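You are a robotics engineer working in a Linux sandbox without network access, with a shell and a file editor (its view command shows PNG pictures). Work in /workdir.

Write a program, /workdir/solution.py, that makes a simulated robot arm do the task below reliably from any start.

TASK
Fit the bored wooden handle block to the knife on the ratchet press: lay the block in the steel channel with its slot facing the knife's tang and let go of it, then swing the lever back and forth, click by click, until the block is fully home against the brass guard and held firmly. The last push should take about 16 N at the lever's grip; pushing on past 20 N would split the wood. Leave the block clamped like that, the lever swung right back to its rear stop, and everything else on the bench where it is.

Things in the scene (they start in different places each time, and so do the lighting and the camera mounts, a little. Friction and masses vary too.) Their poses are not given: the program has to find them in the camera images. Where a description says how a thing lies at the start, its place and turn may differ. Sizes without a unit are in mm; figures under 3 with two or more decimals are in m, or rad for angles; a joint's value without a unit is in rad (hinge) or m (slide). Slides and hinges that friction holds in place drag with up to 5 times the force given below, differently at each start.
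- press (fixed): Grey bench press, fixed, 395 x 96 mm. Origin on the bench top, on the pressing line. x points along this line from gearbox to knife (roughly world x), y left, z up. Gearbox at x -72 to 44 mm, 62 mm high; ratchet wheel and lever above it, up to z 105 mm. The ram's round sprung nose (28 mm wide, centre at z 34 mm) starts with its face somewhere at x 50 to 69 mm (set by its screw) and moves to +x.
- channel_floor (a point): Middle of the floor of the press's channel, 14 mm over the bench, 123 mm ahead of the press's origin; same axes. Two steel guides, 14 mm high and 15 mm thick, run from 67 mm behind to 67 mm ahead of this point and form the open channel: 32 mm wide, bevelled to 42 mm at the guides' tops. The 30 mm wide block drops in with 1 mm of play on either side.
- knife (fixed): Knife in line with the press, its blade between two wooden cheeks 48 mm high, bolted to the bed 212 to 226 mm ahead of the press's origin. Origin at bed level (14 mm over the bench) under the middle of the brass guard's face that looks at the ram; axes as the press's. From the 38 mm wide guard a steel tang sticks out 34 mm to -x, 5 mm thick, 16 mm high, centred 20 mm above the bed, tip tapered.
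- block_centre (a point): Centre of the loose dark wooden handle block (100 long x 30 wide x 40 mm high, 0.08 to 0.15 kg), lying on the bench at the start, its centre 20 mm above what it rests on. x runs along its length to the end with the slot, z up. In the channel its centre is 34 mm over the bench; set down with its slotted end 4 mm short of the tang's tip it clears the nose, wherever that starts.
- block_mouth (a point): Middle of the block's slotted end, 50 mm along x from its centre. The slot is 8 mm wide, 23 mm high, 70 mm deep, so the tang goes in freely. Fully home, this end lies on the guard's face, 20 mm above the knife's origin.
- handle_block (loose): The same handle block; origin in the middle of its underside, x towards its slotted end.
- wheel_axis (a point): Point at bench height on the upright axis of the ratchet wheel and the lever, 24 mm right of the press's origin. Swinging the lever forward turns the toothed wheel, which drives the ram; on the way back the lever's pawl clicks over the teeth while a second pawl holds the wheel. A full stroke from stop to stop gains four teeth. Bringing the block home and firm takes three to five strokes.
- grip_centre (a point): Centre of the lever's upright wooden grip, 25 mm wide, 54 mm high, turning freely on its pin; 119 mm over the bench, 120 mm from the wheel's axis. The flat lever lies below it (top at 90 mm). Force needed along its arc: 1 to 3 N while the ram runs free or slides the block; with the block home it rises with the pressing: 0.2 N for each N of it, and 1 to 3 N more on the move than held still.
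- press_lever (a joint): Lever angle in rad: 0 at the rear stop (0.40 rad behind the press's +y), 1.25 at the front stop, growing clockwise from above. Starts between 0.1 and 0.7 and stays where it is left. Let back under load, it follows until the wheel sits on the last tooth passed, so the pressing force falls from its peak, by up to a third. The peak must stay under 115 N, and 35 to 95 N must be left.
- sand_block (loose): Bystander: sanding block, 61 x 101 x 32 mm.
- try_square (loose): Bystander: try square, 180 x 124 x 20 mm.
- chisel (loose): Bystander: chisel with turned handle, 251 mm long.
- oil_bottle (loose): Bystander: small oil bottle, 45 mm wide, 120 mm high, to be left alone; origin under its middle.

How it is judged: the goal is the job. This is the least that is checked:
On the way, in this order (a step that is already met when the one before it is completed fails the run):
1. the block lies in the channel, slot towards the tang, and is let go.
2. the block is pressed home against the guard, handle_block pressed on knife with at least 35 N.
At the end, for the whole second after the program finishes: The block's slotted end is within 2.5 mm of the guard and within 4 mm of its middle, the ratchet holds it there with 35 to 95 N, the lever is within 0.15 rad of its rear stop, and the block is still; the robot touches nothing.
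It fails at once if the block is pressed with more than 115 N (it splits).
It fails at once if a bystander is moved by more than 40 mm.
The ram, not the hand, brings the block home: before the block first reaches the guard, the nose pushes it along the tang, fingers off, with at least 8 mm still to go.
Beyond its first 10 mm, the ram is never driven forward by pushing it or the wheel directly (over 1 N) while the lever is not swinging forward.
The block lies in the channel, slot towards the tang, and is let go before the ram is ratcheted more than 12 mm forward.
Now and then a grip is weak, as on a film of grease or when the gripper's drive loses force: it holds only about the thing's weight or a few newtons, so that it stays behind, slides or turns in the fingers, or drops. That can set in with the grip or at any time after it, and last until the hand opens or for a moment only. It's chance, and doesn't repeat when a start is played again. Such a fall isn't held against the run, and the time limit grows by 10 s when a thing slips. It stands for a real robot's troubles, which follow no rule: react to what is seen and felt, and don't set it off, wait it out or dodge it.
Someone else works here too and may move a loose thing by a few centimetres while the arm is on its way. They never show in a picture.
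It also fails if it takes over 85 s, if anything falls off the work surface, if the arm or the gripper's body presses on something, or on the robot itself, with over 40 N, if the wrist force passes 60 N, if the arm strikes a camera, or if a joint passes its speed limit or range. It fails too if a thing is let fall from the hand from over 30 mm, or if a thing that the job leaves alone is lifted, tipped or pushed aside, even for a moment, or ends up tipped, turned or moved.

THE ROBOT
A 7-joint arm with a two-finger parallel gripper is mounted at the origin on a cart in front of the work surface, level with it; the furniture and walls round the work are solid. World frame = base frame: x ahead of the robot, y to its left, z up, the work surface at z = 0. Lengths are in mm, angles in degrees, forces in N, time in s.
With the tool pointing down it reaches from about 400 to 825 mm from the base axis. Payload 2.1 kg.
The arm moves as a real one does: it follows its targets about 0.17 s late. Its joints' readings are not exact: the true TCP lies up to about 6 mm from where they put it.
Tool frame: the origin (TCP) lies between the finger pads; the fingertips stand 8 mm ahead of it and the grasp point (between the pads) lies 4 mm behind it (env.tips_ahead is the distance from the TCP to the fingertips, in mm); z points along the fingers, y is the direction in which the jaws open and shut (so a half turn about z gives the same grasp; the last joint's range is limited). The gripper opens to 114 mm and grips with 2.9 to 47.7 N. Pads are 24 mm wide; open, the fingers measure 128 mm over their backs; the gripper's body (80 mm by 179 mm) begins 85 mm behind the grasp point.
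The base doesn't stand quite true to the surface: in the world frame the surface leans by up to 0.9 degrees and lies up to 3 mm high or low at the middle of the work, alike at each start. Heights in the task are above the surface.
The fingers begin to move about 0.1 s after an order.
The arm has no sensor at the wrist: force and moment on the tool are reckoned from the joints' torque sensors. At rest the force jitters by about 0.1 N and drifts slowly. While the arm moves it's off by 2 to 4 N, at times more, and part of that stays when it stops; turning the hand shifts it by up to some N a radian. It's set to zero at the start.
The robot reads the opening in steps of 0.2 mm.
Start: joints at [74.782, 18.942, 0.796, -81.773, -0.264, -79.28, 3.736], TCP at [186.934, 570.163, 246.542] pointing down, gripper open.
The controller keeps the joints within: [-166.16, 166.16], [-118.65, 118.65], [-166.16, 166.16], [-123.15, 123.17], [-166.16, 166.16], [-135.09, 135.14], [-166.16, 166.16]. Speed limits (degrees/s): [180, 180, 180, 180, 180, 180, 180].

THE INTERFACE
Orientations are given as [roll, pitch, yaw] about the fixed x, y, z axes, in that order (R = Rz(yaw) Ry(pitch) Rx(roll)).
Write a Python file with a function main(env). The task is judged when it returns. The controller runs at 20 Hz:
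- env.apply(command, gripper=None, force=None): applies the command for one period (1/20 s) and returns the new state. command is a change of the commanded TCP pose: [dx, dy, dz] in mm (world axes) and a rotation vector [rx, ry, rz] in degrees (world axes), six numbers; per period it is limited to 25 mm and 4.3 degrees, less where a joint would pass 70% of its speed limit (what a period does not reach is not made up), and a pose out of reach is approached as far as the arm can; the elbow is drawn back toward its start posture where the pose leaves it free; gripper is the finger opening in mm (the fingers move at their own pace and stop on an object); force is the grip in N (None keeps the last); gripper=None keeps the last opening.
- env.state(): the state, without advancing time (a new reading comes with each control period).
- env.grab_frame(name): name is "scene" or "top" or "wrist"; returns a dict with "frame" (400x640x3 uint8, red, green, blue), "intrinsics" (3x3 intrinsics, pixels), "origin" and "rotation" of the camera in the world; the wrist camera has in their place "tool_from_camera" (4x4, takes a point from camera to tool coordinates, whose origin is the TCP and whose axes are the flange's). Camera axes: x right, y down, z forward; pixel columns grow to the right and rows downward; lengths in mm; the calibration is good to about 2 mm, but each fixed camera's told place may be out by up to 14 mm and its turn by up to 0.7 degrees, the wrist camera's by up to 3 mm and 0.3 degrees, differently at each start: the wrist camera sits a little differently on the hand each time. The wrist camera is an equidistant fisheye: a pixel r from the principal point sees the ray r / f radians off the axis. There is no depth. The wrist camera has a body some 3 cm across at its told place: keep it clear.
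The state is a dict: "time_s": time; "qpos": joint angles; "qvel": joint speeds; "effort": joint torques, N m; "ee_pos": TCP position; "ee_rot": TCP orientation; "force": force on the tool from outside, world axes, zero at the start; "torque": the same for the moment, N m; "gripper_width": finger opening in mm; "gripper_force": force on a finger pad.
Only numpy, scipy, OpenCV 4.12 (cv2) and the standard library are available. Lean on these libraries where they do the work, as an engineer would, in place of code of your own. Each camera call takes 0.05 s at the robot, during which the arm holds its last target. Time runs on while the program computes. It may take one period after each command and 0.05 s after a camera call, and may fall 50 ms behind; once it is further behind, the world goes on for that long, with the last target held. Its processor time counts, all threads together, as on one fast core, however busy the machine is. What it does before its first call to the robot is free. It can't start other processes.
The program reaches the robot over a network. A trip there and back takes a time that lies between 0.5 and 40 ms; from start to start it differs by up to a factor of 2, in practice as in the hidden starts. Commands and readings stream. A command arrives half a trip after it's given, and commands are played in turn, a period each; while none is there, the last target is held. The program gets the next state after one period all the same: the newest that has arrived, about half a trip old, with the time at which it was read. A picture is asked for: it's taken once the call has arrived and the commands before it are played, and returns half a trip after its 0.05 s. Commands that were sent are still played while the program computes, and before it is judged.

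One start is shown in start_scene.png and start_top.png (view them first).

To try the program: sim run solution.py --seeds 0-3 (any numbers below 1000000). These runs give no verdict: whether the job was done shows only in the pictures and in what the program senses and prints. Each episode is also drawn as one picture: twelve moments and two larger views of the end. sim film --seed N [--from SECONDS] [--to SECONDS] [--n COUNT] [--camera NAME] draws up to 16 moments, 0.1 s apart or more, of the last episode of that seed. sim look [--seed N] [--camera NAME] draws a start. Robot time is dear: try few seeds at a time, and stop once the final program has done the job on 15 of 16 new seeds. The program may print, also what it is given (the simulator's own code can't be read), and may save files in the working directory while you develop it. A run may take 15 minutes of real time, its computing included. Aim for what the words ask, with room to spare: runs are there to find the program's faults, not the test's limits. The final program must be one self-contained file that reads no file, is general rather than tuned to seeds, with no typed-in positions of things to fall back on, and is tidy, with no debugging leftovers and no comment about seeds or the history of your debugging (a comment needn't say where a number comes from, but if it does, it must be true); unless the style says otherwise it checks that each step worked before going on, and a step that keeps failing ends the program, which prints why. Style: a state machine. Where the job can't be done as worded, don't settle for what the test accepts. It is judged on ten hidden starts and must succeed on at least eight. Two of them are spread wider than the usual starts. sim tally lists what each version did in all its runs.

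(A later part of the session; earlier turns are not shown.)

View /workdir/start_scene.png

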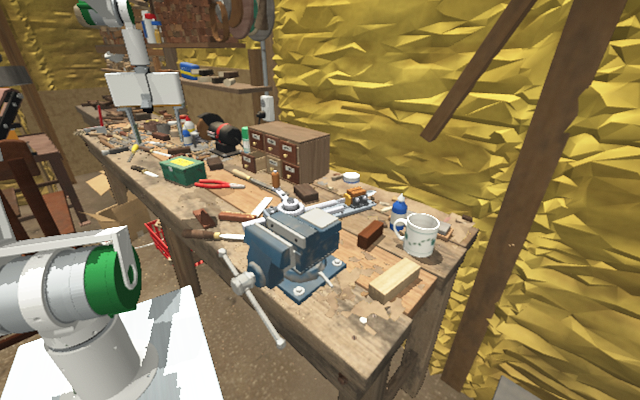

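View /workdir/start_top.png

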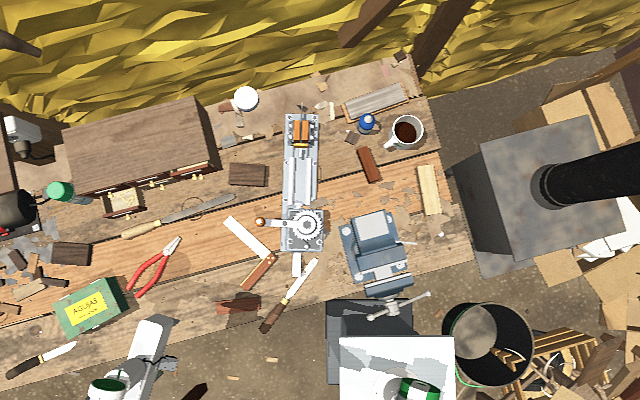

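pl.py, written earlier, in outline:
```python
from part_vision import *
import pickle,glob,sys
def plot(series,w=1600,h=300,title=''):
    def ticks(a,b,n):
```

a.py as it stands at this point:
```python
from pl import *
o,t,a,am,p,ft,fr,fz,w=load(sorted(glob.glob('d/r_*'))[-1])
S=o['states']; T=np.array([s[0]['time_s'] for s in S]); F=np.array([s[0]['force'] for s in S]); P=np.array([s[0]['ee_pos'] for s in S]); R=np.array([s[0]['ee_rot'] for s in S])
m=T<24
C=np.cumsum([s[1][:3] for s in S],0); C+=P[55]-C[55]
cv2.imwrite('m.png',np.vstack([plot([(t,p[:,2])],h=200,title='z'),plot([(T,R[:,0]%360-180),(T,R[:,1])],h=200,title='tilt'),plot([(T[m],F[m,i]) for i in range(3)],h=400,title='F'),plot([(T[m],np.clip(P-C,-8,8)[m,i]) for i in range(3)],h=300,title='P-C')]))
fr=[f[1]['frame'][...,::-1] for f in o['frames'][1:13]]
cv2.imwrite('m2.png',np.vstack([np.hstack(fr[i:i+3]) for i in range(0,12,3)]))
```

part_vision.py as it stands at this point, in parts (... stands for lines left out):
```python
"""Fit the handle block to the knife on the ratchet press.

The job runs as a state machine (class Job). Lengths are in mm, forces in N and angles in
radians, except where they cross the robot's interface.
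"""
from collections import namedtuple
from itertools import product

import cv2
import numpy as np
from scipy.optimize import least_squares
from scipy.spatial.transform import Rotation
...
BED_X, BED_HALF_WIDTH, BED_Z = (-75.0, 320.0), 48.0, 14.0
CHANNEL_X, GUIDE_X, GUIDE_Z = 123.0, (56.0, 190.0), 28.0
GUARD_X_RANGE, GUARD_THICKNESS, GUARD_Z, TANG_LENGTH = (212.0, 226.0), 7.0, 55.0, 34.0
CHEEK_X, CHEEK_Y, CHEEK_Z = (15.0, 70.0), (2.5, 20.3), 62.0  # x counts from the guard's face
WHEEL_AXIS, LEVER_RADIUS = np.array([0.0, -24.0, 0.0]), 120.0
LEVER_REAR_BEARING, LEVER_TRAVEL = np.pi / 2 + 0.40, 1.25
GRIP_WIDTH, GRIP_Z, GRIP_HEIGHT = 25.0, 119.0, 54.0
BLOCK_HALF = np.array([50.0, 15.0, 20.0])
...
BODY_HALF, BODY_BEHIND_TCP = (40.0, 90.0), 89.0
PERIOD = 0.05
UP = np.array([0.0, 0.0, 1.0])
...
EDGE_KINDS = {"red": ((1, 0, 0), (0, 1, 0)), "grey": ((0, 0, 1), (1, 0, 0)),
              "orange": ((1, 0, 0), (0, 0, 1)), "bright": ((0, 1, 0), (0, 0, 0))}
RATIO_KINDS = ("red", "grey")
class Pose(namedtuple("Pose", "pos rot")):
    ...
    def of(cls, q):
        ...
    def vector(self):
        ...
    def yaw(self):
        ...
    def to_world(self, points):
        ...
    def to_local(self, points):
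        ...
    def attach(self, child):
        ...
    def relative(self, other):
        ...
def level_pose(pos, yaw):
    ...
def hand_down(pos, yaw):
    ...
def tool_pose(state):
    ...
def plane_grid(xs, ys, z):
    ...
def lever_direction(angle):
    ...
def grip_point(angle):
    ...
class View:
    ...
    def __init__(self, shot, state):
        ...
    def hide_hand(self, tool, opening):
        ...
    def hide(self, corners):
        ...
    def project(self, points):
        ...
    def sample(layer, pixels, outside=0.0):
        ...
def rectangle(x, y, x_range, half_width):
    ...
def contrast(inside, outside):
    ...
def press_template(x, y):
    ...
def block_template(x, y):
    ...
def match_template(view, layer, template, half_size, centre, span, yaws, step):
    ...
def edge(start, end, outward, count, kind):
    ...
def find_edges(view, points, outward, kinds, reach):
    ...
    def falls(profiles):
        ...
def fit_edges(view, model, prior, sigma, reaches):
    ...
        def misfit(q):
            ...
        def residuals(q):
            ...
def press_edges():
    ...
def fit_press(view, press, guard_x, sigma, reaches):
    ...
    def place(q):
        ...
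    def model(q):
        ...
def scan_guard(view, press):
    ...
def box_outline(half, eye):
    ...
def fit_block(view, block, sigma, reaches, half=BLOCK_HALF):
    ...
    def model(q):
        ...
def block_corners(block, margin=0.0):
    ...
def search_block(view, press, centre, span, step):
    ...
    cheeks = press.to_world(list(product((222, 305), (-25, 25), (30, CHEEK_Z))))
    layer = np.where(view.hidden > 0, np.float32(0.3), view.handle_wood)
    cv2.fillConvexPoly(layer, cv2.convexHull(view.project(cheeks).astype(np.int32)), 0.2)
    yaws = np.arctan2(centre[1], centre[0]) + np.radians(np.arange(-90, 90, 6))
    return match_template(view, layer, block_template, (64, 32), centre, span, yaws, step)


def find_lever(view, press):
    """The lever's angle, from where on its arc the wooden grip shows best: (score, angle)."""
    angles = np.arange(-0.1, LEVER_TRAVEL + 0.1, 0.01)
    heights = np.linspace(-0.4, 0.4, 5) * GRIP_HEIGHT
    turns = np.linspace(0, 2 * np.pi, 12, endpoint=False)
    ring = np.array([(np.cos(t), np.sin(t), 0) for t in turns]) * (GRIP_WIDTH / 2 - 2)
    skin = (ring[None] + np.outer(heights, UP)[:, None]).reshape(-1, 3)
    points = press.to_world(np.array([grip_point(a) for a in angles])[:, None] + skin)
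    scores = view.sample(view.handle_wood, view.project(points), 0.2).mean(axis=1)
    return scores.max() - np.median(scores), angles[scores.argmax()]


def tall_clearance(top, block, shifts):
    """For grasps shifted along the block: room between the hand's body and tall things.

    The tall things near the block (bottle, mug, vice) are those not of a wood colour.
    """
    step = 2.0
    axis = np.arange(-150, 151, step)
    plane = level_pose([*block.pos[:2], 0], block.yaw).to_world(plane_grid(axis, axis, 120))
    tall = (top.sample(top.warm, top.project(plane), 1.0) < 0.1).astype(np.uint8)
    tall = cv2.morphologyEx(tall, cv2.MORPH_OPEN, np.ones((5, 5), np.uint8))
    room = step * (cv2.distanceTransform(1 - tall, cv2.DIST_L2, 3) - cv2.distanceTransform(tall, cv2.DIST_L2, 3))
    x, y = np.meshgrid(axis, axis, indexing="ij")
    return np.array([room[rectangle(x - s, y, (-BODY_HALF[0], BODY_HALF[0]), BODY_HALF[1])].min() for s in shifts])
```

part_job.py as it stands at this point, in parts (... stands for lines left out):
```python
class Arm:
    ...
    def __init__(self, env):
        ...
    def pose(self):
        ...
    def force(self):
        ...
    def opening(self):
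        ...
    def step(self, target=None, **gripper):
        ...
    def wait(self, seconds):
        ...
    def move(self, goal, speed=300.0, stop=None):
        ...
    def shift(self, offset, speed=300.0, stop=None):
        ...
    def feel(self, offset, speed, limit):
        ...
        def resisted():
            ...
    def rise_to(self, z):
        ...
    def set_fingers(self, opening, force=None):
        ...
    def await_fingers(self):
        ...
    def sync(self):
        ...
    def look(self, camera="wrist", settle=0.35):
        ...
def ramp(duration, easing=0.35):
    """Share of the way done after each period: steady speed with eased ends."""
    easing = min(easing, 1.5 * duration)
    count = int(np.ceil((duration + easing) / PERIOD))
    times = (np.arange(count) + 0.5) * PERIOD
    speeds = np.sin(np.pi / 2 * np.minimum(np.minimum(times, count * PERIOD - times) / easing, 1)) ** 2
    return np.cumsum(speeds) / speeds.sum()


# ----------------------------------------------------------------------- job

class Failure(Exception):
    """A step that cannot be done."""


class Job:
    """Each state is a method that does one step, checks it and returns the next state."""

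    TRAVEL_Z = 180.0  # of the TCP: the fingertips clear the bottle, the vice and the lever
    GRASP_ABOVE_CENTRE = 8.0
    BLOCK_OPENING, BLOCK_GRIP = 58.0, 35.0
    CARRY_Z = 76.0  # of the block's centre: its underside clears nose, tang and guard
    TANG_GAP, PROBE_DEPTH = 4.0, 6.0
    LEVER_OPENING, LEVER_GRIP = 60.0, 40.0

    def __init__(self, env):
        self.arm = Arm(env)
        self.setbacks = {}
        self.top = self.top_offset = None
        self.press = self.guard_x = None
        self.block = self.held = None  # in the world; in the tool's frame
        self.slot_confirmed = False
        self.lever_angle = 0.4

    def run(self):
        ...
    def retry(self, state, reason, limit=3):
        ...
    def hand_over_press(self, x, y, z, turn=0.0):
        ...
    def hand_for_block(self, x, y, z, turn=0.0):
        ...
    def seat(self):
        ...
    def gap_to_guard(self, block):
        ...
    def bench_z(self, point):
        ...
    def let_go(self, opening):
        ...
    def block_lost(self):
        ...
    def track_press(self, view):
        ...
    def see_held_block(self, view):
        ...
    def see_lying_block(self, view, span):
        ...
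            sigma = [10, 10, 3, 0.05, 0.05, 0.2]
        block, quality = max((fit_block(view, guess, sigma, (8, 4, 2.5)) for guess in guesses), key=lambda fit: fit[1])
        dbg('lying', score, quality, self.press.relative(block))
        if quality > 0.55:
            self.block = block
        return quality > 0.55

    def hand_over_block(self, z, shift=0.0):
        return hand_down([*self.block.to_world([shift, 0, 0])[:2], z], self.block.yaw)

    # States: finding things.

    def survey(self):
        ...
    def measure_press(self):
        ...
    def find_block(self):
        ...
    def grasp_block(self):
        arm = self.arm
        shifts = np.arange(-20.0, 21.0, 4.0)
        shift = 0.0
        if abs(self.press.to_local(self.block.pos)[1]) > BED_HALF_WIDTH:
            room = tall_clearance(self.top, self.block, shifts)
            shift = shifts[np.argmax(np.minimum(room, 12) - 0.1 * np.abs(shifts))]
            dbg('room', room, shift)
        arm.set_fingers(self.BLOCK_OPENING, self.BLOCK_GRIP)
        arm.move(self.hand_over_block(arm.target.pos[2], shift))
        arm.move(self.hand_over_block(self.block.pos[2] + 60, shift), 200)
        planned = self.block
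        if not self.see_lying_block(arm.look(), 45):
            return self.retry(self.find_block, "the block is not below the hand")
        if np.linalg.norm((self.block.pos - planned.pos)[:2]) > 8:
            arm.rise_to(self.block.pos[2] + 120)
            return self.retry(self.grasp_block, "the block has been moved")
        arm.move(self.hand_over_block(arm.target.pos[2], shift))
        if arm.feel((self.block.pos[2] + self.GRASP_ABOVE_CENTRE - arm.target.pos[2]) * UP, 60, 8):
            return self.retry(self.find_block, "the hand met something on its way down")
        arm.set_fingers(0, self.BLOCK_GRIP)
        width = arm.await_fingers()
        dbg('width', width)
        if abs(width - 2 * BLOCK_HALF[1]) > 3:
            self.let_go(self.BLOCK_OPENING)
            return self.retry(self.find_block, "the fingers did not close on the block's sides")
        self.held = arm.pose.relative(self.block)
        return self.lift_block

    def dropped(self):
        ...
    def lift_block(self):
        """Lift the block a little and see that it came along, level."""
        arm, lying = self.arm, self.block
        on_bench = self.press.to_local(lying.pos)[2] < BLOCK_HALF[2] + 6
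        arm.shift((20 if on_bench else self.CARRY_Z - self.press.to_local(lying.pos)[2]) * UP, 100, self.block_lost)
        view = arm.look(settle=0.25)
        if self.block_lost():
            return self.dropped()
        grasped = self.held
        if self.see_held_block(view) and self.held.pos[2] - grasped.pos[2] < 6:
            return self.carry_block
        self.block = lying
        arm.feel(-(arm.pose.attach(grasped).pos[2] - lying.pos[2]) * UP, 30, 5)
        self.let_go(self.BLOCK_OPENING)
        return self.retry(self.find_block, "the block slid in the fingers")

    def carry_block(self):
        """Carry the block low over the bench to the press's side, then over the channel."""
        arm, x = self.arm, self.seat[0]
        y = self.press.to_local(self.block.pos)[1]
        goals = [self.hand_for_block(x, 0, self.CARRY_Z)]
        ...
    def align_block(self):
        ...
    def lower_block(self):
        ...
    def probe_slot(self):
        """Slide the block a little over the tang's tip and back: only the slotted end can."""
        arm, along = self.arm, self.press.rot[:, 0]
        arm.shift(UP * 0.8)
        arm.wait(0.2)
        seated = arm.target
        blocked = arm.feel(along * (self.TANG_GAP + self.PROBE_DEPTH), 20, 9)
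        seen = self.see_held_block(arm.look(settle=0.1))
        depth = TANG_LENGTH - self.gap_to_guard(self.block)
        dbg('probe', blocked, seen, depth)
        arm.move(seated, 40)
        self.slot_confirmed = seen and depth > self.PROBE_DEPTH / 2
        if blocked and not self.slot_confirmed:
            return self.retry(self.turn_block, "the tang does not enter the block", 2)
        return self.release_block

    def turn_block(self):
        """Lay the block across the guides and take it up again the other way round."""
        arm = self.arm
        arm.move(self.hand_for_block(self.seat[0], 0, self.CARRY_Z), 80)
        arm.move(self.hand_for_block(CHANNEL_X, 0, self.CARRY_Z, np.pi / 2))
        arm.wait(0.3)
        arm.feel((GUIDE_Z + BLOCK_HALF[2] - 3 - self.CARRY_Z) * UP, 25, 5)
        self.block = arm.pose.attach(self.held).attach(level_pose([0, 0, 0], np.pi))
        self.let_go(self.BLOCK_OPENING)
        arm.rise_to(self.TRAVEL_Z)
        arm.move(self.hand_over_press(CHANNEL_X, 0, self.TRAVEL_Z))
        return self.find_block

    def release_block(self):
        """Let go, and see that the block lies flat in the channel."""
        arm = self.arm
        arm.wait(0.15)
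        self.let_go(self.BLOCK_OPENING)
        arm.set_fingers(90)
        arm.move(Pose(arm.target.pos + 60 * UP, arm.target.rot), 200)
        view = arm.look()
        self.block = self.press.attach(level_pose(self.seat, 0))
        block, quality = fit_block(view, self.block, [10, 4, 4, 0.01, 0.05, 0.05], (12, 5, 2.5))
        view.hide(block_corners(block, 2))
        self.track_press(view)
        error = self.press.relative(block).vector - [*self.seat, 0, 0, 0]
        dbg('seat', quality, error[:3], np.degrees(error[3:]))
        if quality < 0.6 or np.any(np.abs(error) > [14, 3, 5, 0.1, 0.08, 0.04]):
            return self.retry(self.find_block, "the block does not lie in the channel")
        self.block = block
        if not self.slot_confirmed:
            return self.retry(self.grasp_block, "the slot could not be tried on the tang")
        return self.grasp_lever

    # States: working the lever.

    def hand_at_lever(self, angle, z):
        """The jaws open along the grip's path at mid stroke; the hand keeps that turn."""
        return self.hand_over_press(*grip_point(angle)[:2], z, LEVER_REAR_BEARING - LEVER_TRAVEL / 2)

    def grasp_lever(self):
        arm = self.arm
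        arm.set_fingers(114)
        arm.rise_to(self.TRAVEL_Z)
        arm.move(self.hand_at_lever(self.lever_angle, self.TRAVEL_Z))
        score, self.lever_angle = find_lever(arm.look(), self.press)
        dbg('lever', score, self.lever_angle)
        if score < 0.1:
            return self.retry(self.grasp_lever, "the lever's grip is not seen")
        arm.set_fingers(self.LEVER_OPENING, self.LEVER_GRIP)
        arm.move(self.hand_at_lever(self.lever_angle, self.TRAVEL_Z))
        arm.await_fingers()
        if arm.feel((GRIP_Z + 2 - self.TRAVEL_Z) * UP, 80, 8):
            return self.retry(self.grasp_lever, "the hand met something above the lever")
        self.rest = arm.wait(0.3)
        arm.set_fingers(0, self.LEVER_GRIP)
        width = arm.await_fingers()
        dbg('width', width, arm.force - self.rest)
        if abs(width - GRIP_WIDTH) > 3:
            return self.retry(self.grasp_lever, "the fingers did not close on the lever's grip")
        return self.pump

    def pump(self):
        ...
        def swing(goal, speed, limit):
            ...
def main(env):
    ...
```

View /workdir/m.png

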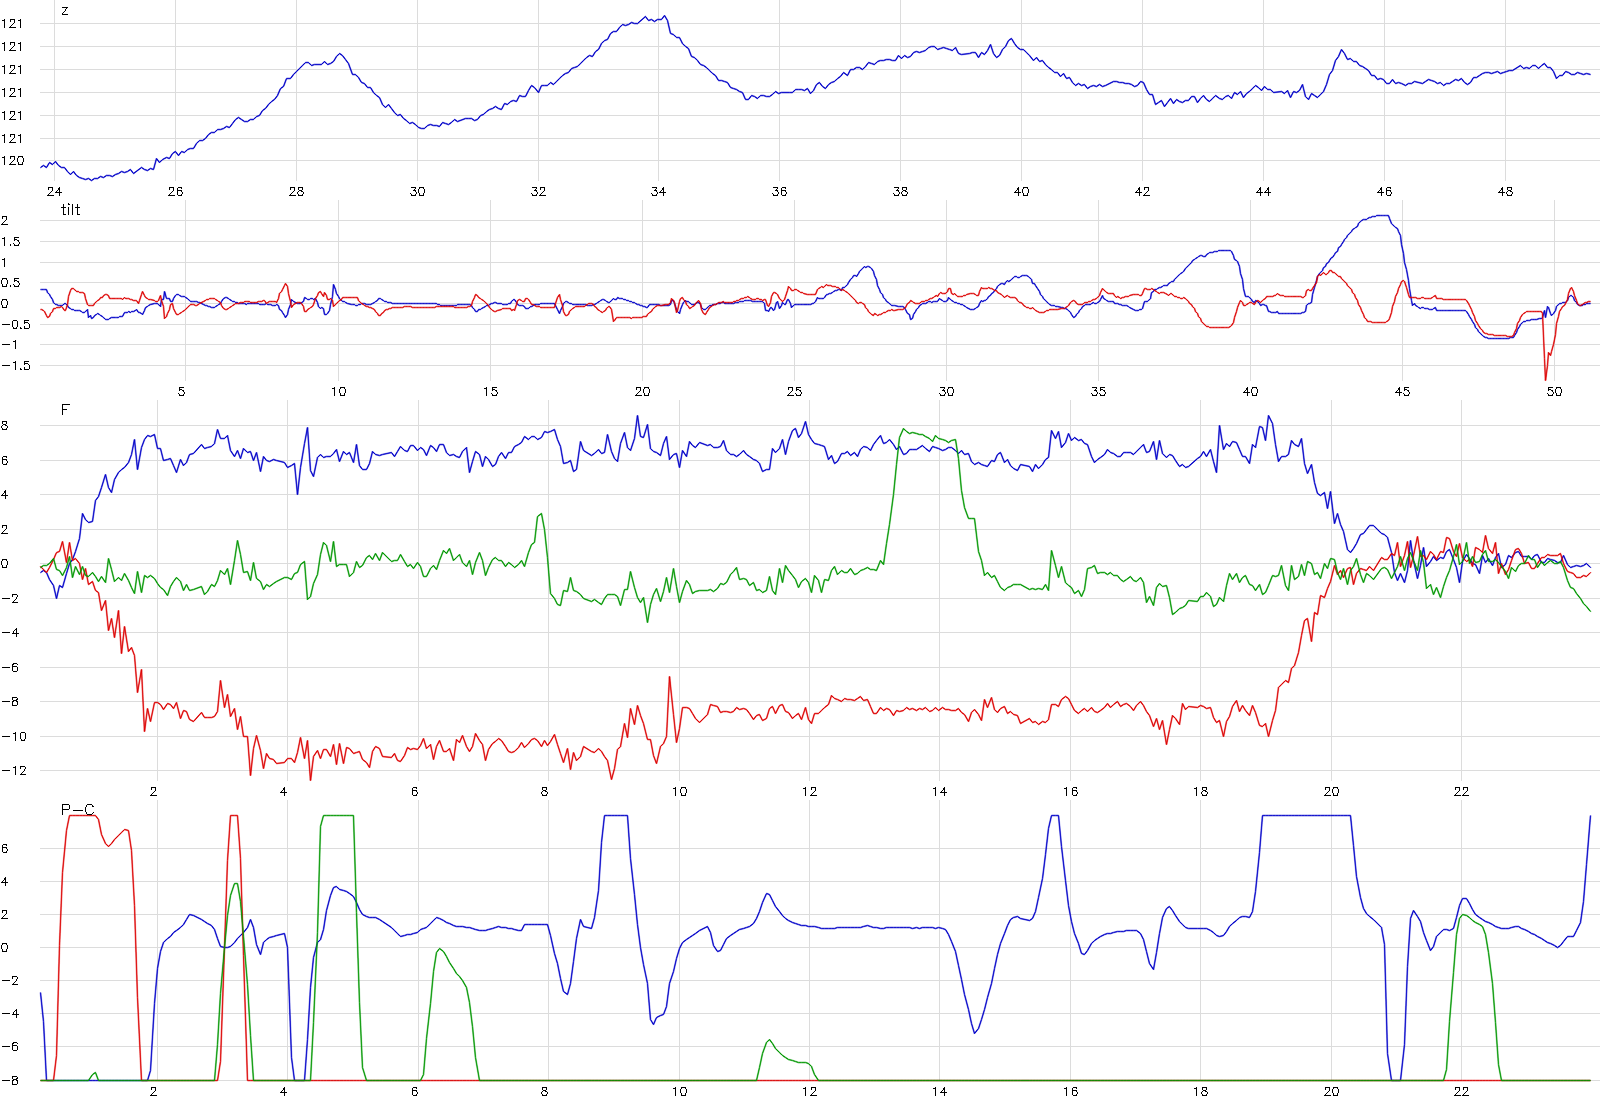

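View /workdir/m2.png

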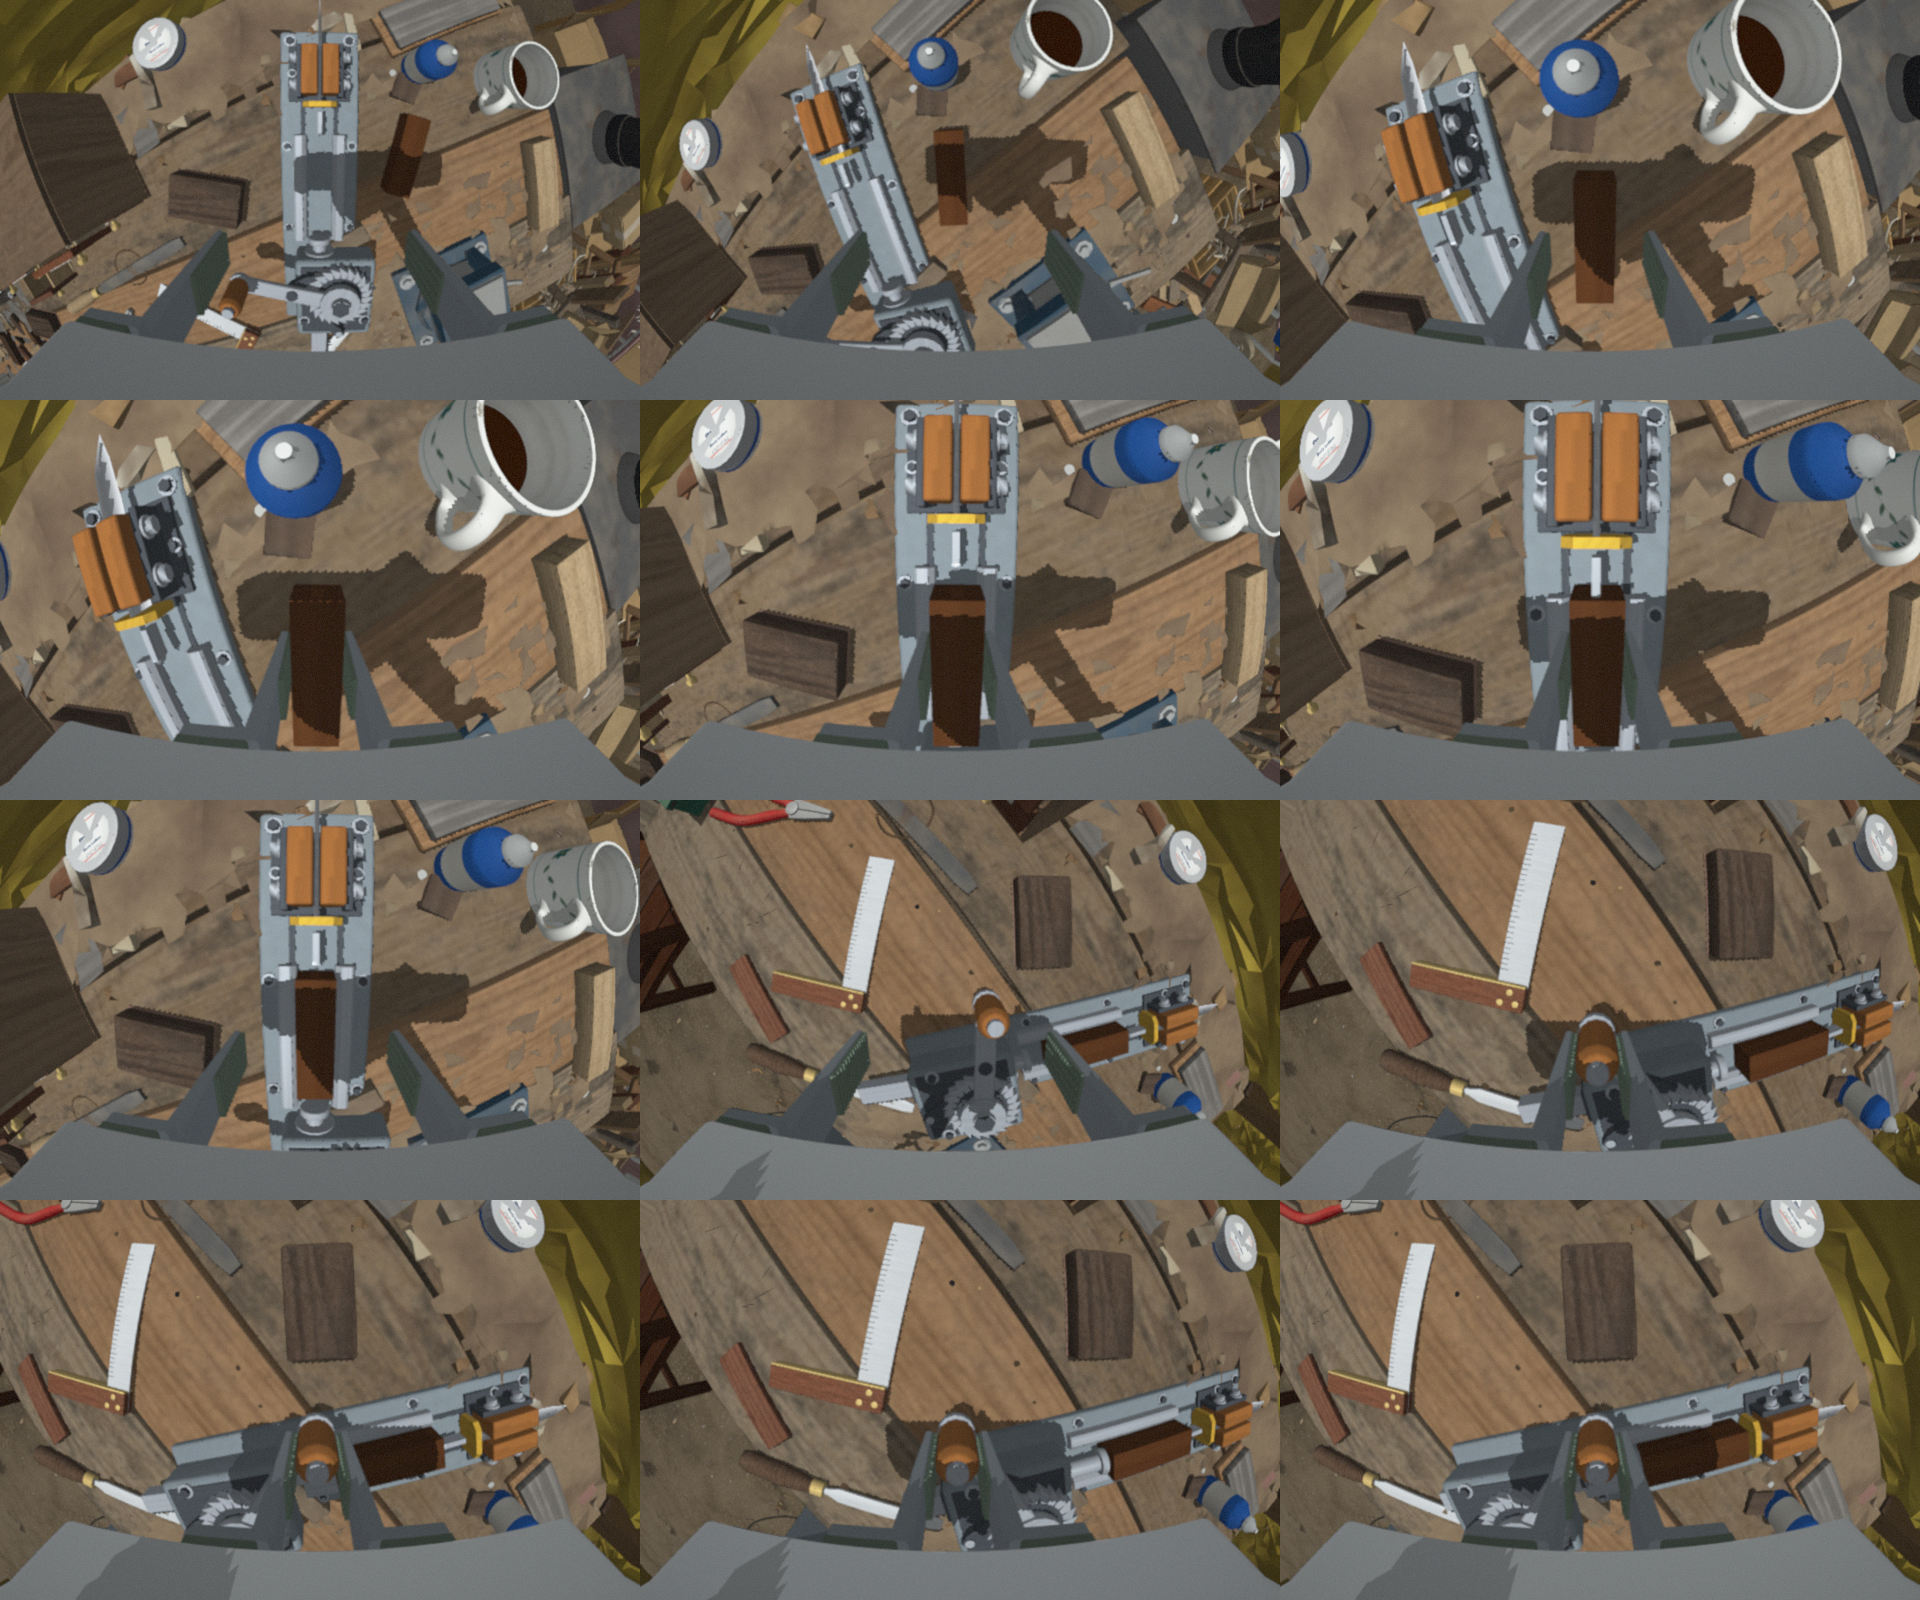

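```bash
cd /workdir; python3 - <<'E'
s=open('part_vision.py').read()
a=s.index('def find_lever'); b=s.index('def tall_clearance')
s=s[:a]+'''def find_lever(view, press):
    """The lever's angle, from where the wooden grip and its steel pin show: (score, angle)."""
    eye = press.to_local(view.camera.pos)
    best = (-np.inf, None)
    for angle, stray in product(np.arange(-0.1, LEVER_TRAVEL + 0.1, 0.015), (-4, 0, 4)):
        centre = grip_point(angle) + stray * lever_direction(angle)
        turns = np.arctan2(*(eye - centre)[1::-1]) + np.linspace(-1.1, 1.1, 5)
        rim = np.c_[np.cos(turns), np.sin(turns), np.zeros(5)]
        wood = np.vstack([rim * (GRIP_WIDTH / 2 - 1) + rise * GRIP_HEIGHT * UP for rise in (-0.25, 0, 0.25)])
        pin = rim * 3 + (GRIP_HEIGHT / 2 + 3) * UP
        shades = view.sample(view.handle_wood, view.project(press.to_world(centre + np.vstack([wood, pin]))))[0]
        best = max(best, (shades[:len(wood)].mean() - (shades[len(wood):].mean() + 0.2) / 2, angle))
    return best


'''+s[b:]
s=s.replace('def tall_clearance(top, block, shifts)','def tall_clearance(top, press, block, shifts)')
s=s.replace('''    tall = (top.sample(top.warm, top.project(plane), 1.0) < 0.1).astype(np.uint8)
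    tall = cv2.morphologyEx(tall, cv2''','''    tall = top.sample(top.warm, top.project(plane), 1.0) < 0.1
    tall &= np.abs(press.to_local(plane)[..., 1]) > BED_HALF_WIDTH + 30
    tall = cv2.morphologyEx(tall.astype(np.uint8), cv2''')
s=s.replace('''    room = step * (cv2.distanceTransform(1 - tall, cv2.DIST_L2, 3) - cv2.distanceTransform(tall, cv2.DIST_L2, 3))
''','''    outside, inside = (cv2.distanceTransform(mask, cv2.DIST_L2, 3) for mask in (1 - tall, tall))
    room = step * np.minimum(outside - inside, 100)
''')
s=s.replace('from collections import namedtuple','from collections import deque, namedtuple')
open('part_vision.py','w').write(s)

s=open('part_job.py').read()
s=s.replace('tall_clearance(self.top, self.block','tall_clearance(self.top, self.press, self.block')
s=s.replace('''# ----------------------------------------------------------------------- job
''','''class LeverHold:
    """The hand on the lever's grip.

    The arm is soft: under load the hand trails its target by some centimetres. So the
    lever's angle and the force are taken from the readings, and the target is led ahead.
    The hand keeps its turn, since turning it would shift the force readings.
    """

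    LAG = 4  # periods between an order and its reading
    YIELD_RATE, YIELD_LIMIT = 0.6, 4.0  # mm/s for each N across the path; mm

    def __init__(self, arm, press, angle, rest_force):
        self.arm, self.press, self.rest_force = arm, press, rest_force
        self.width = arm.opening
        self.home = press.to_local(arm.target.pos) - grip_point(angle)
        self.leads = deque([angle] * (self.LAG + 1), self.LAG + 1)
        self.angles = deque([angle] * self.LAG, self.LAG)
        self.pushes = deque([0.0] * self.LAG, self.LAG)
        self.zero = self.speed = self.stray = 0.0
        self.given = np.zeros(2)  # outwards and upwards

    @property
    def angle(self):
        return self.angles[-1] - self.zero

    @property
    def coming_angle(self):
        """The angle once the orders under way have taken effect."""
        return self.angle + self.leads[-1] - self.leads[0]

    @property
    def push(self):
        """Forward force on the grip along its arc."""
        return np.mean(self.pushes)

    @property
    def stalled(self):
        return abs(self.angles[-1] - self.angles[0]) < 0.005

    @property
    def slipped(self):
        return abs(self.arm.opening - self.width) > 3 or self.stray > 10

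    def drive(self, speed):
        """One period along the arc at about this speed, giving way to forces across it."""
        self.speed = np.clip(speed, self.speed - 0.2, self.speed + 0.2)
        lead = self.leads[-1] + self.speed * PERIOD
        point = grip_point(lead) + self.home + self.given[0] * lever_direction(lead) + self.given[1] * UP
        self.arm.step(Pose(self.press.to_world(point), self.arm.target.rot))
        self.leads.append(lead)

        hand = self.press.to_local(self.arm.pose.pos) - self.home
        x, y, _ = hand - WHEEL_AXIS
        self.angles.append(LEVER_REAR_BEARING - np.arctan2(y, x))
        self.stray = np.linalg.norm(hand - grip_point(self.angles[-1]))
        outward = lever_direction(self.angles[-1])
        force = (self.arm.force - self.rest_force) @ self.press.rot
        self.pushes.append(force @ np.cross(UP, outward))
        self.given += self.YIELD_RATE * PERIOD * np.array([force @ outward, force[2]])
        self.given = np.clip(self.given, -self.YIELD_LIMIT, self.YIELD_LIMIT)
        LOG.append(('lever', lead, self.press, self.rest_force, self.arm.state))

    def halt(self, seconds=0.2):
        for _ in range(round(seconds / PERIOD)):
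            self.drive(0)

    def relax(self):
        """Bring the target back to the hand, so that nothing springs when the fingers open."""
        for _ in range(30):
            ahead = self.leads[-1] - self.angles[-1]
            if abs(ahead) < 0.012 and abs(self.speed) < 0.2:
                break
            self.drive(np.clip(-4 * ahead, -0.8, 0.8))


# ----------------------------------------------------------------------- job
''')
s=s.replace('''    LEVER_OPENING, LEVER_GRIP = 60.0, 40.0
''','''    LEVER_OPENING, LEVER_GRIP = 60.0, 45.0
    SWING_SPEED, STROKE_END, MAX_STROKES = 0.8, LEVER_TRAVEL - 0.04, 8
    FIRM_PUSH = 14.2  # above the free-running drag: about 16 N in all, 70 N on the block
''').replace('4.0, 6.0\n','4.0, 9.0\n')
s=s.replace('''        self.lever_angle = 0.4
''','''        self.lever = self.rest_force = None
        self.lever_angle = 0.4  # last known; at first the middle of its starting range
        self.free_run = []  # angle and push while the ram ran free
        self.strokes, self.firm = 0, False
''')
a=s.index('        blocked = arm.feel(along'); b=s.index('    def turn_block')
s=s[:a]+'''        grasped = self.held
        arm.feel(along * (self.TANG_GAP + self.PROBE_DEPTH), 25, 8)
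        seen = self.see_held_block(arm.look(settle=0.1))
        depth = TANG_LENGTH - self.gap_to_guard(self.block)
        dbg('probe', seen, depth)
        arm.move(seated, 40)
        self.slot_confirmed = seen and depth > 3
        held_fast = seen and np.linalg.norm(self.held.pos - grasped.pos) < 3 and not self.block_lost()
        if held_fast and not self.slot_confirmed:
            return self.retry(self.turn_block, "the tang does not enter the block", 2)
        return self.release_block

'''+s[b:]
a=s.index('        view = arm.look()\n        self.block = self.press.attach(level_pose(self.seat'); b=s.index('        if not self.slot_confirmed:\n            return self.retry(self.grasp_block')
s=s[:a]+'''        if not self.see_block_in_channel(arm.look(), self.seat[0], 14):
            return self.retry(self.find_block, "the block does not lie in the channel")
'''+s[b:]
s=s.replace('''    def hand_over_block(self''','''    def see_block_in_channel(self, view, x, tolerance):
        """True if the block lies flat in the channel with its centre near x."""
        expected = [x, 0, self.seat[2]]
        self.block = self.press.attach(level_pose(expected, 0))
        block, quality = fit_block(view, self.block, [10, 4, 4, 0.01, 0.05, 0.05], (12, 5, 2.5))
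        view.hide(block_corners(block, 2))
        self.track_press(view)
        error = self.press.relative(block).vector - [*expected, 0, 0, 0]
        dbg('seat', quality, error[:3], np.degrees(error[3:]))
        if quality < 0.6:
            return False
        self.block = block
        return np.all(np.abs(error) < [tolerance, 3, 5, 0.1, 0.08, 0.04])

    def hand_over_block(self''')
a=s.index('    def grasp_lever')
s=s[:a]+'''    def see_lever(self):
        """Look down on the lever's grip. False if it is not seen."""
        arm = self.arm
        arm.set_fingers(114)
        arm.rise_to(self.TRAVEL_Z)
        arm.move(self.hand_at_lever(self.lever_angle, self.TRAVEL_Z))
        score, angle = find_lever(arm.look(), self.press)
        dbg('lever', score, angle)
        if score > 0.18:
            self.lever_angle = angle
        return score > 0.18

    def free_drag(self, angle):
        """The push that the lever reads at this angle with no load on the ram."""
        middle = LEVER_TRAVEL / 2
        rows = [[1, 0, 2.0], [0, 1, 0.0]] + [[1, a - middle, push] for a, push in self.free_run]
        rows = np.array(rows)
        return np.linalg.lstsq(rows[:, :2], rows[:, 2], rcond=None)[0] @ [1, angle - middle]

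    def leave_lever(self):
        self.lever.relax()
        self.lever_angle = np.clip(self.lever.angle, 0, LEVER_TRAVEL)
        self.let_go(self.LEVER_OPENING)

    def lever_slipped(self):
        self.leave_lever()
        return self.retry(self.grasp_lever, "the lever's grip slipped in the fingers")

    def grasp_lever(self):
        arm = self.arm
        if not self.see_lever():
            self.lever_angle = (self.lever_angle + 0.3) % LEVER_TRAVEL
            return self.retry(self.grasp_lever, "the lever's grip is not seen")
        arm.set_fingers(self.LEVER_OPENING, self.LEVER_GRIP)
        arm.move(self.hand_at_lever(self.lever_angle, self.TRAVEL_Z))
        arm.wait(0.2)
        if arm.feel((GRIP_Z + 2 - self.TRAVEL_Z) * UP, 80, 8):
            return self.retry(self.grasp_lever, "the hand met something above the lever")
        if self.rest_force is None:
            self.rest_force = arm.wait(0.3)
        arm.set_fingers(0, self.LEVER_GRIP)
        if abs(arm.await_fingers() - GRIP_WIDTH) > 3:
            self.let_go(self.LEVER_OPENING)
            return self.retry(self.grasp_lever, "the fingers did not close on the lever's grip")
        self.lever = LeverHold(arm, self.press, self.lever_angle, self.rest_force)
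        return self.swing_back

    def swing_back(self):
        """Swing the lever back until its rear stop is felt."""
        lever = self.lever
        while not (lever.pushes[-1] < -6 and lever.stalled and lever.speed < 0):
            lever.drive(-np.clip(5 * (lever.coming_angle - 0.04), 0.12, self.SWING_SPEED))
            if lever.slipped or lever.angle < -0.15 or lever.push < -20:
                return self.lever_slipped()
        dbg('rear', lever.angle, lever.push, lever.given, lever.stray)
        if lever.angle > 0.12:
            self.leave_lever()
            return self.retry(self.grasp_lever, "the lever stops short of its rear stop")
        lever.zero += lever.angle
        return self.release_lever if self.firm else self.swing_forward

    def swing_forward(self):
        """Make one stroke, and end it early once the block is pressed firmly."""
        lever = self.lever
        self.strokes += 1
        if self.strokes > self.MAX_STROKES:
            raise Failure("the ram does not come to press on the block")
        load = 0.0
        while load < self.FIRM_PUSH and lever.coming_angle < self.STROKE_END - 0.005:
            speed = min(5 * (self.STROKE_END - lever.coming_angle), 0.15 + 0.1 * (self.FIRM_PUSH - load))
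            lever.drive(np.clip(speed, 0.1, self.SWING_SPEED))
            if lever.slipped:
                return self.lever_slipped()
            if lever.angle > 0.15 and len(self.free_run) < 26:
                self.free_run.append((lever.angle, lever.pushes[-1]))
            load = lever.push - self.free_drag(lever.angle)
        lever.halt()
        dbg('front', lever.angle, load, lever.push, self.free_drag(lever.angle), lever.given, lever.stray)
        # Near the stroke's end the force could be the front stop's: one more push will tell.
        self.firm = load >= self.FIRM_PUSH and lever.angle < self.STROKE_END - 0.05
        if self.firm:
            print(f"         last push: {lever.push:.1f} N at the grip")
        return self.swing_back

    def release_lever(self):
        self.leave_lever()
        dbg('drift', self.arm.wait(0.2) - self.rest_force)
        if not self.see_lever() or self.lever_angle > 0.1:
            return self.retry(self.grasp_lever, "the lever has not stayed at its rear stop")
        return self.check_home

    def check_home(self):
        """See that the block's slotted end lies on the guard."""
        home = self.guard_x - BLOCK_HALF[0]
        self.arm.move(self.hand_over_press(home - 15, 0, self.TRAVEL_Z))
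        if not self.see_block_in_channel(self.arm.look(), home, 2.5):
            return self.retry(self.check_home, "the block is not seen against the guard", 1)
        return None


def main(env):
    Job(env).run()
'''
open('part_job.py','w').write(s)
E
cat > a.py <<'E'
from pl import *
import time
o=pickle.load(open(sorted(glob.glob('d/r_*'))[-1],'rb')); press=Pose.of(o['log'][0][2])
for k in (8,-1,1):
    v=View(*o['frames'][k][1:]); t=time.time(); print(find_lever(v,press),time.time()-t)
E
python3 a.py; cat part_vision.py part_job.py dev_tail.py > dev.py; sim run dev.py --seeds 1-2; python3 pl.py
```

View /workdir/m.png

```text
(np.float32(0.18226825), np.float64(0.635)) 0.05841875076293945
(np.float32(0.18515618), np.float64(-0.010000000000000009)) 0.06294608116149902
(np.float32(0.19459261), np.float64(0.5)) 0.04645133018493652
seed 1: ran (68.66 s, 0.1 s of it while the program computed)
  peaks (forces smoothed over 0.04 s; joint_speed as a share of its limit): {'wrist_N': 17.27, 'joint_speed': 0.28}
  printed:
      0.0 s  survey
               . survey 0.643 0.296 [452.66 288.24  -0.     0.     0.     5.  ] [609.92  83.42  30.     0.     0.    15.46]
      0.1 s  measure_press
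               . press 0.979 216.335 [464.78 269.16  -1.58  -0.05   0.47   4.35]
      2.5 s  find_block
               . lying 0.173 0.974 [ 133.58 -216.36   18.13   -0.13   -0.04   10.77]
      4.2 s  grasp_block
               . room [22.92 19.1  15.28 11.46  7.64  3.82 -1.91 -5.73 -7.64 -9.3  -9.3 ] -12.0
               . lying 0.201 0.923 [ 134.48 -216.51   19.34   -0.19   -0.17   10.79]
               . width 29.784
      8.0 s  lift_block
               . held 0 0.98 [ 14.1   -2.69   5.52 179.83   0.     0.38]
      8.8 s  carry_block
     10.5 s  align_block
               . held 0 1.0 [ 14.03  -2.59   5.77 179.85  -0.22   0.09]
               . align [-1.94 -2.19  0.99] [0.07 0.15 0.21] [466.02 269.53  -2.48  -0.08   0.51   4.34]
               . held 0 1.0 [ 14.05  -2.45   5.72 179.76  -0.26   0.02]
               . align [-0.12 -0.1   0.22] [-0.09  0.05  0.06] [465.96 269.42  -2.51  -0.09   0.55   4.33]
     11.9 s  lower_block
               . lower True 2.384
     14.7 s  probe_slot
               . held 0 0.918 [ 14.05  -2.54   5.62 179.72   0.36   0.2 ]
               . probe True 8.756
     17.1 s  release_block
               . seat 0.949 [-1.03  0.4   1.15] [-0.15 -0.09 -0.13]
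     19.1 s  grasp_lever
               . lever 0.17 0.275
             setback: the lever's grip is not seen
     21.9 s  grasp_lever
               . lever 0.217 0.245
     25.9 s  swing_back
               . rear -0.01 -4.606 [-3.21 -2.1 ] 3.786
     27.4 s  swing_forward
               . front 1.218 0.358 2.115 3.088 [-3.36  0.16] 1.89
     29.6 s  swing_back
               . rear 0.0 -4.327 [-1.33 -1.95] 3.873
     32.2 s  swing_forward
               . front 1.212 -0.405 2.479 3.085 [-2.38 -0.06] 1.871
     34.4 s  swing_back
               . rear -0.0 -5.13 [-1.93 -2.12] 3.837
     37.1 s  swing_forward
               . front 1.197 9.465 12.977 3.079 [-3.86  1.66] 1.619
     40.0 s  swing_back
               . rear -0.0 -4.784 [-1.5  -2.09] 4.007
     43.0 s  swing_forward
               . front 0.789 14.308 18.193 2.922 [-0.9   3.72] 2.846
             last push: 18.2 N at the grip
     45.3 s  swing_back
               . rear 0.0 -3.985 [-1.32 -2.85] 3.9
     47.8 s  release_lever
               . drift [-1.04 -1.01 -0.3 ]
               . lever 0.164 -0.04
             setback: the lever has not stayed at its rear stop
     50.5 s  grasp_lever
               . lever 0.165 -0.04
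             setback: the lever's grip is not seen
     51.5 s  grasp_lever
               . lever 0.207 -0.04
     55.0 s  swing_back
               . rear -0.017 -5.713 [ 0.08 -0.5 ] 5.048
     55.3 s  release_lever
               . drift [-0.42 -0.47 -1.64]
               . lever 0.172 -0.04
             setback: the lever has not stayed at its rear stop
     58.0 s  grasp_lever
               . lever 0.17 -0.04
             setback: the lever's grip is not seen
     58.9 s  grasp_lever
               . lever 0.208 -0.055
     62.5 s  swing_back
               . rear -0.027 -5.477 [-0.22 -0.49] 6.513
     62.8 s  release_lever
               . drift [-0.35 -0.1  -1.57]
               . lever 0.166 -0.04
             setback: the lever has not stayed at its rear stop
     65.5 s  grasp_lever
               . lever 0.174 -0.04
    Giving up: the lever's grip is not seen.
seed 2: ran (76.26 s, 0.11 s of it while the program computed)
  peaks (forces smoothed over 0.04 s; joint_speed as a share of its limit): {'wrist_N': 17.33, 'joint_speed': 0.41}; upsets: ['handle_block was moved 19 mm at 3.5 s']
  printed:
      0.0 s  survey
               . survey 0.58 0.294 [500.98 270.22   0.     0.     0.    -1.  ] [588.47 108.37  30.     0.     0.    29.25]
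      0.1 s  measure_press
               . press 0.993 220.538 [486.29 263.62  -2.43  -0.41   0.26  -2.05]
      2.6 s  find_block
               . lying 0.26 1.0 [ 107.86 -168.69   19.1    -0.01   -0.34   33.38]
      4.1 s  grasp_block
               . room [ 7.64  3.82 -1.91 -3.82 -3.82 -3.82 -3.82 -3.82 -3.82 -3.82 -3.82] -20.0
               . lying 0.267 1.0 [ 107.8  -168.55   19.14    0.12   -0.19   33.5 ]
               . width 29.784
      8.1 s  lift_block
               . held 0 0.786 [ 21.53   0.05  25.15 179.9   -1.25  -0.06]
             setback: the block slid in the fingers
     10.8 s  find_block
               . lying 0.266 1.0 [ 108.95 -169.17   18.65    0.28   -0.05   33.29]
     12.7 s  grasp_block
               . room [ 7.64  3.82 -1.91 -5.73 -5.73 -5.73 -5.73 -5.73 -5.73 -5.73 -5.73] -20.0
               . lying 0.266 0.987 [ 109.37 -168.85   18.98    0.14   -0.12   33.29]
               . width 29.784
     16.6 s  lift_block
               . held 0 1.0 [ 21.87  -0.18   7.95 179.92  -1.34  -0.27]
     17.5 s  carry_block
     19.1 s  align_block
               . held 0 1.0 [ 21.81  -0.2    8.18 179.89  -1.38  -0.22]
               . align [-2.89 -1.54  1.25] [-0.12  0.18 -0.02] [487.03 263.92  -3.71  -0.4    0.3   -2.07]
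               . held 0 1.0 [ 21.8   -0.17   8.36 179.89  -1.47  -0.2 ]
               . align [ 1.   -0.49  0.46] [ 0.12 -0.08 -0.11] [487.54 264.07  -3.93  -0.41   0.29  -2.05]
     20.5 s  lower_block
               . lower True 2.324
     23.3 s  probe_slot
               . held 0 0.963 [ 21.83  -0.12   8.35 179.9   -1.63  -0.42]
               . probe True 9.036
     25.8 s  release_block
               . seat 1.0 [0.12 0.   0.94] [ 0.2  -0.07 -0.48]
     27.7 s  grasp_lever
               . lever 0.17 0.305
             setback: the lever's grip is not seen
     30.5 s  grasp_lever
               . lever 0.193 0.29
     34.5 s  swing_back
               . rear 0.006 -6.468 [-0.95 -2.18] 2.99
     35.8 s  swing_forward
               . front 1.212 -0.606 2.43 3.348 [-0.59 -0.59] 0.624
     38.0 s  swing_back
               . rear -0.0 -5.669 [-0.02 -1.38] 2.9
     40.5 s  swing_forward
               . front 1.215 -0.539 2.474 3.349 [-1.07 -0.63] 0.628
     42.7 s  swing_back
               . rear 0.0 -4.438 [ 0.13 -0.96] 2.923
     45.2 s  swing_forward
               . front 1.204 5.309 9.008 3.347 [-1.96  0.  ] 0.772
     47.7 s  swing_back
               . rear -0.0 -6.026 [ 0.69 -1.22] 2.964
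     50.4 s  swing_forward
               . front 0.982 14.244 17.872 3.31 [-3.42  3.39] 0.24
             last push: 17.9 N at the grip
     52.9 s  swing_back
               . rear -0.0 -5.364 [-0.61 -2.9 ] 3.143
     55.7 s  release_lever
               . drift [ 0.6  -0.75 -1.82]
               . lever 0.163 -0.01
             setback: the lever has not stayed at its rear stop
     58.3 s  grasp_lever
               . lever 0.166 -0.01
             setback: the lever's grip is not seen
     59.3 s  grasp_lever
               . lever 0.181 -0.01
     62.9 s  swing_back
               . rear 0.012 -6.339 [ 0.19 -0.37] 2.018
     63.1 s  release_lever
               . drift [-0.12 -0.11 -0.8 ]
               . lever 0.162 -0.01
             setback: the lever has not stayed at its rear stop
     65.7 s  grasp_lever
               . lever 0.163 -0.01
             setback: the lever's grip is not seen
     66.7 s  grasp_lever
               . lever 0.182 -0.025
     70.3 s  swing_back
               . rear 0.0 -6.582 [ 0.19 -0.37] 3.972
     70.5 s  release_lever
               . drift [-0.32  1.22 -0.51]
               . lever 0.161 -0.01
             setback: the lever has not stayed at its rear stop
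     73.1 s  grasp_lever
               . lever 0.163 -0.01
    Giving up: the lever's grip is not seen.
seed 1 drawn, picture: /workdir/pics/film_9_1.png
seed 2 drawn, picture: /workdir/pics/film_9_2.png
2 run
```

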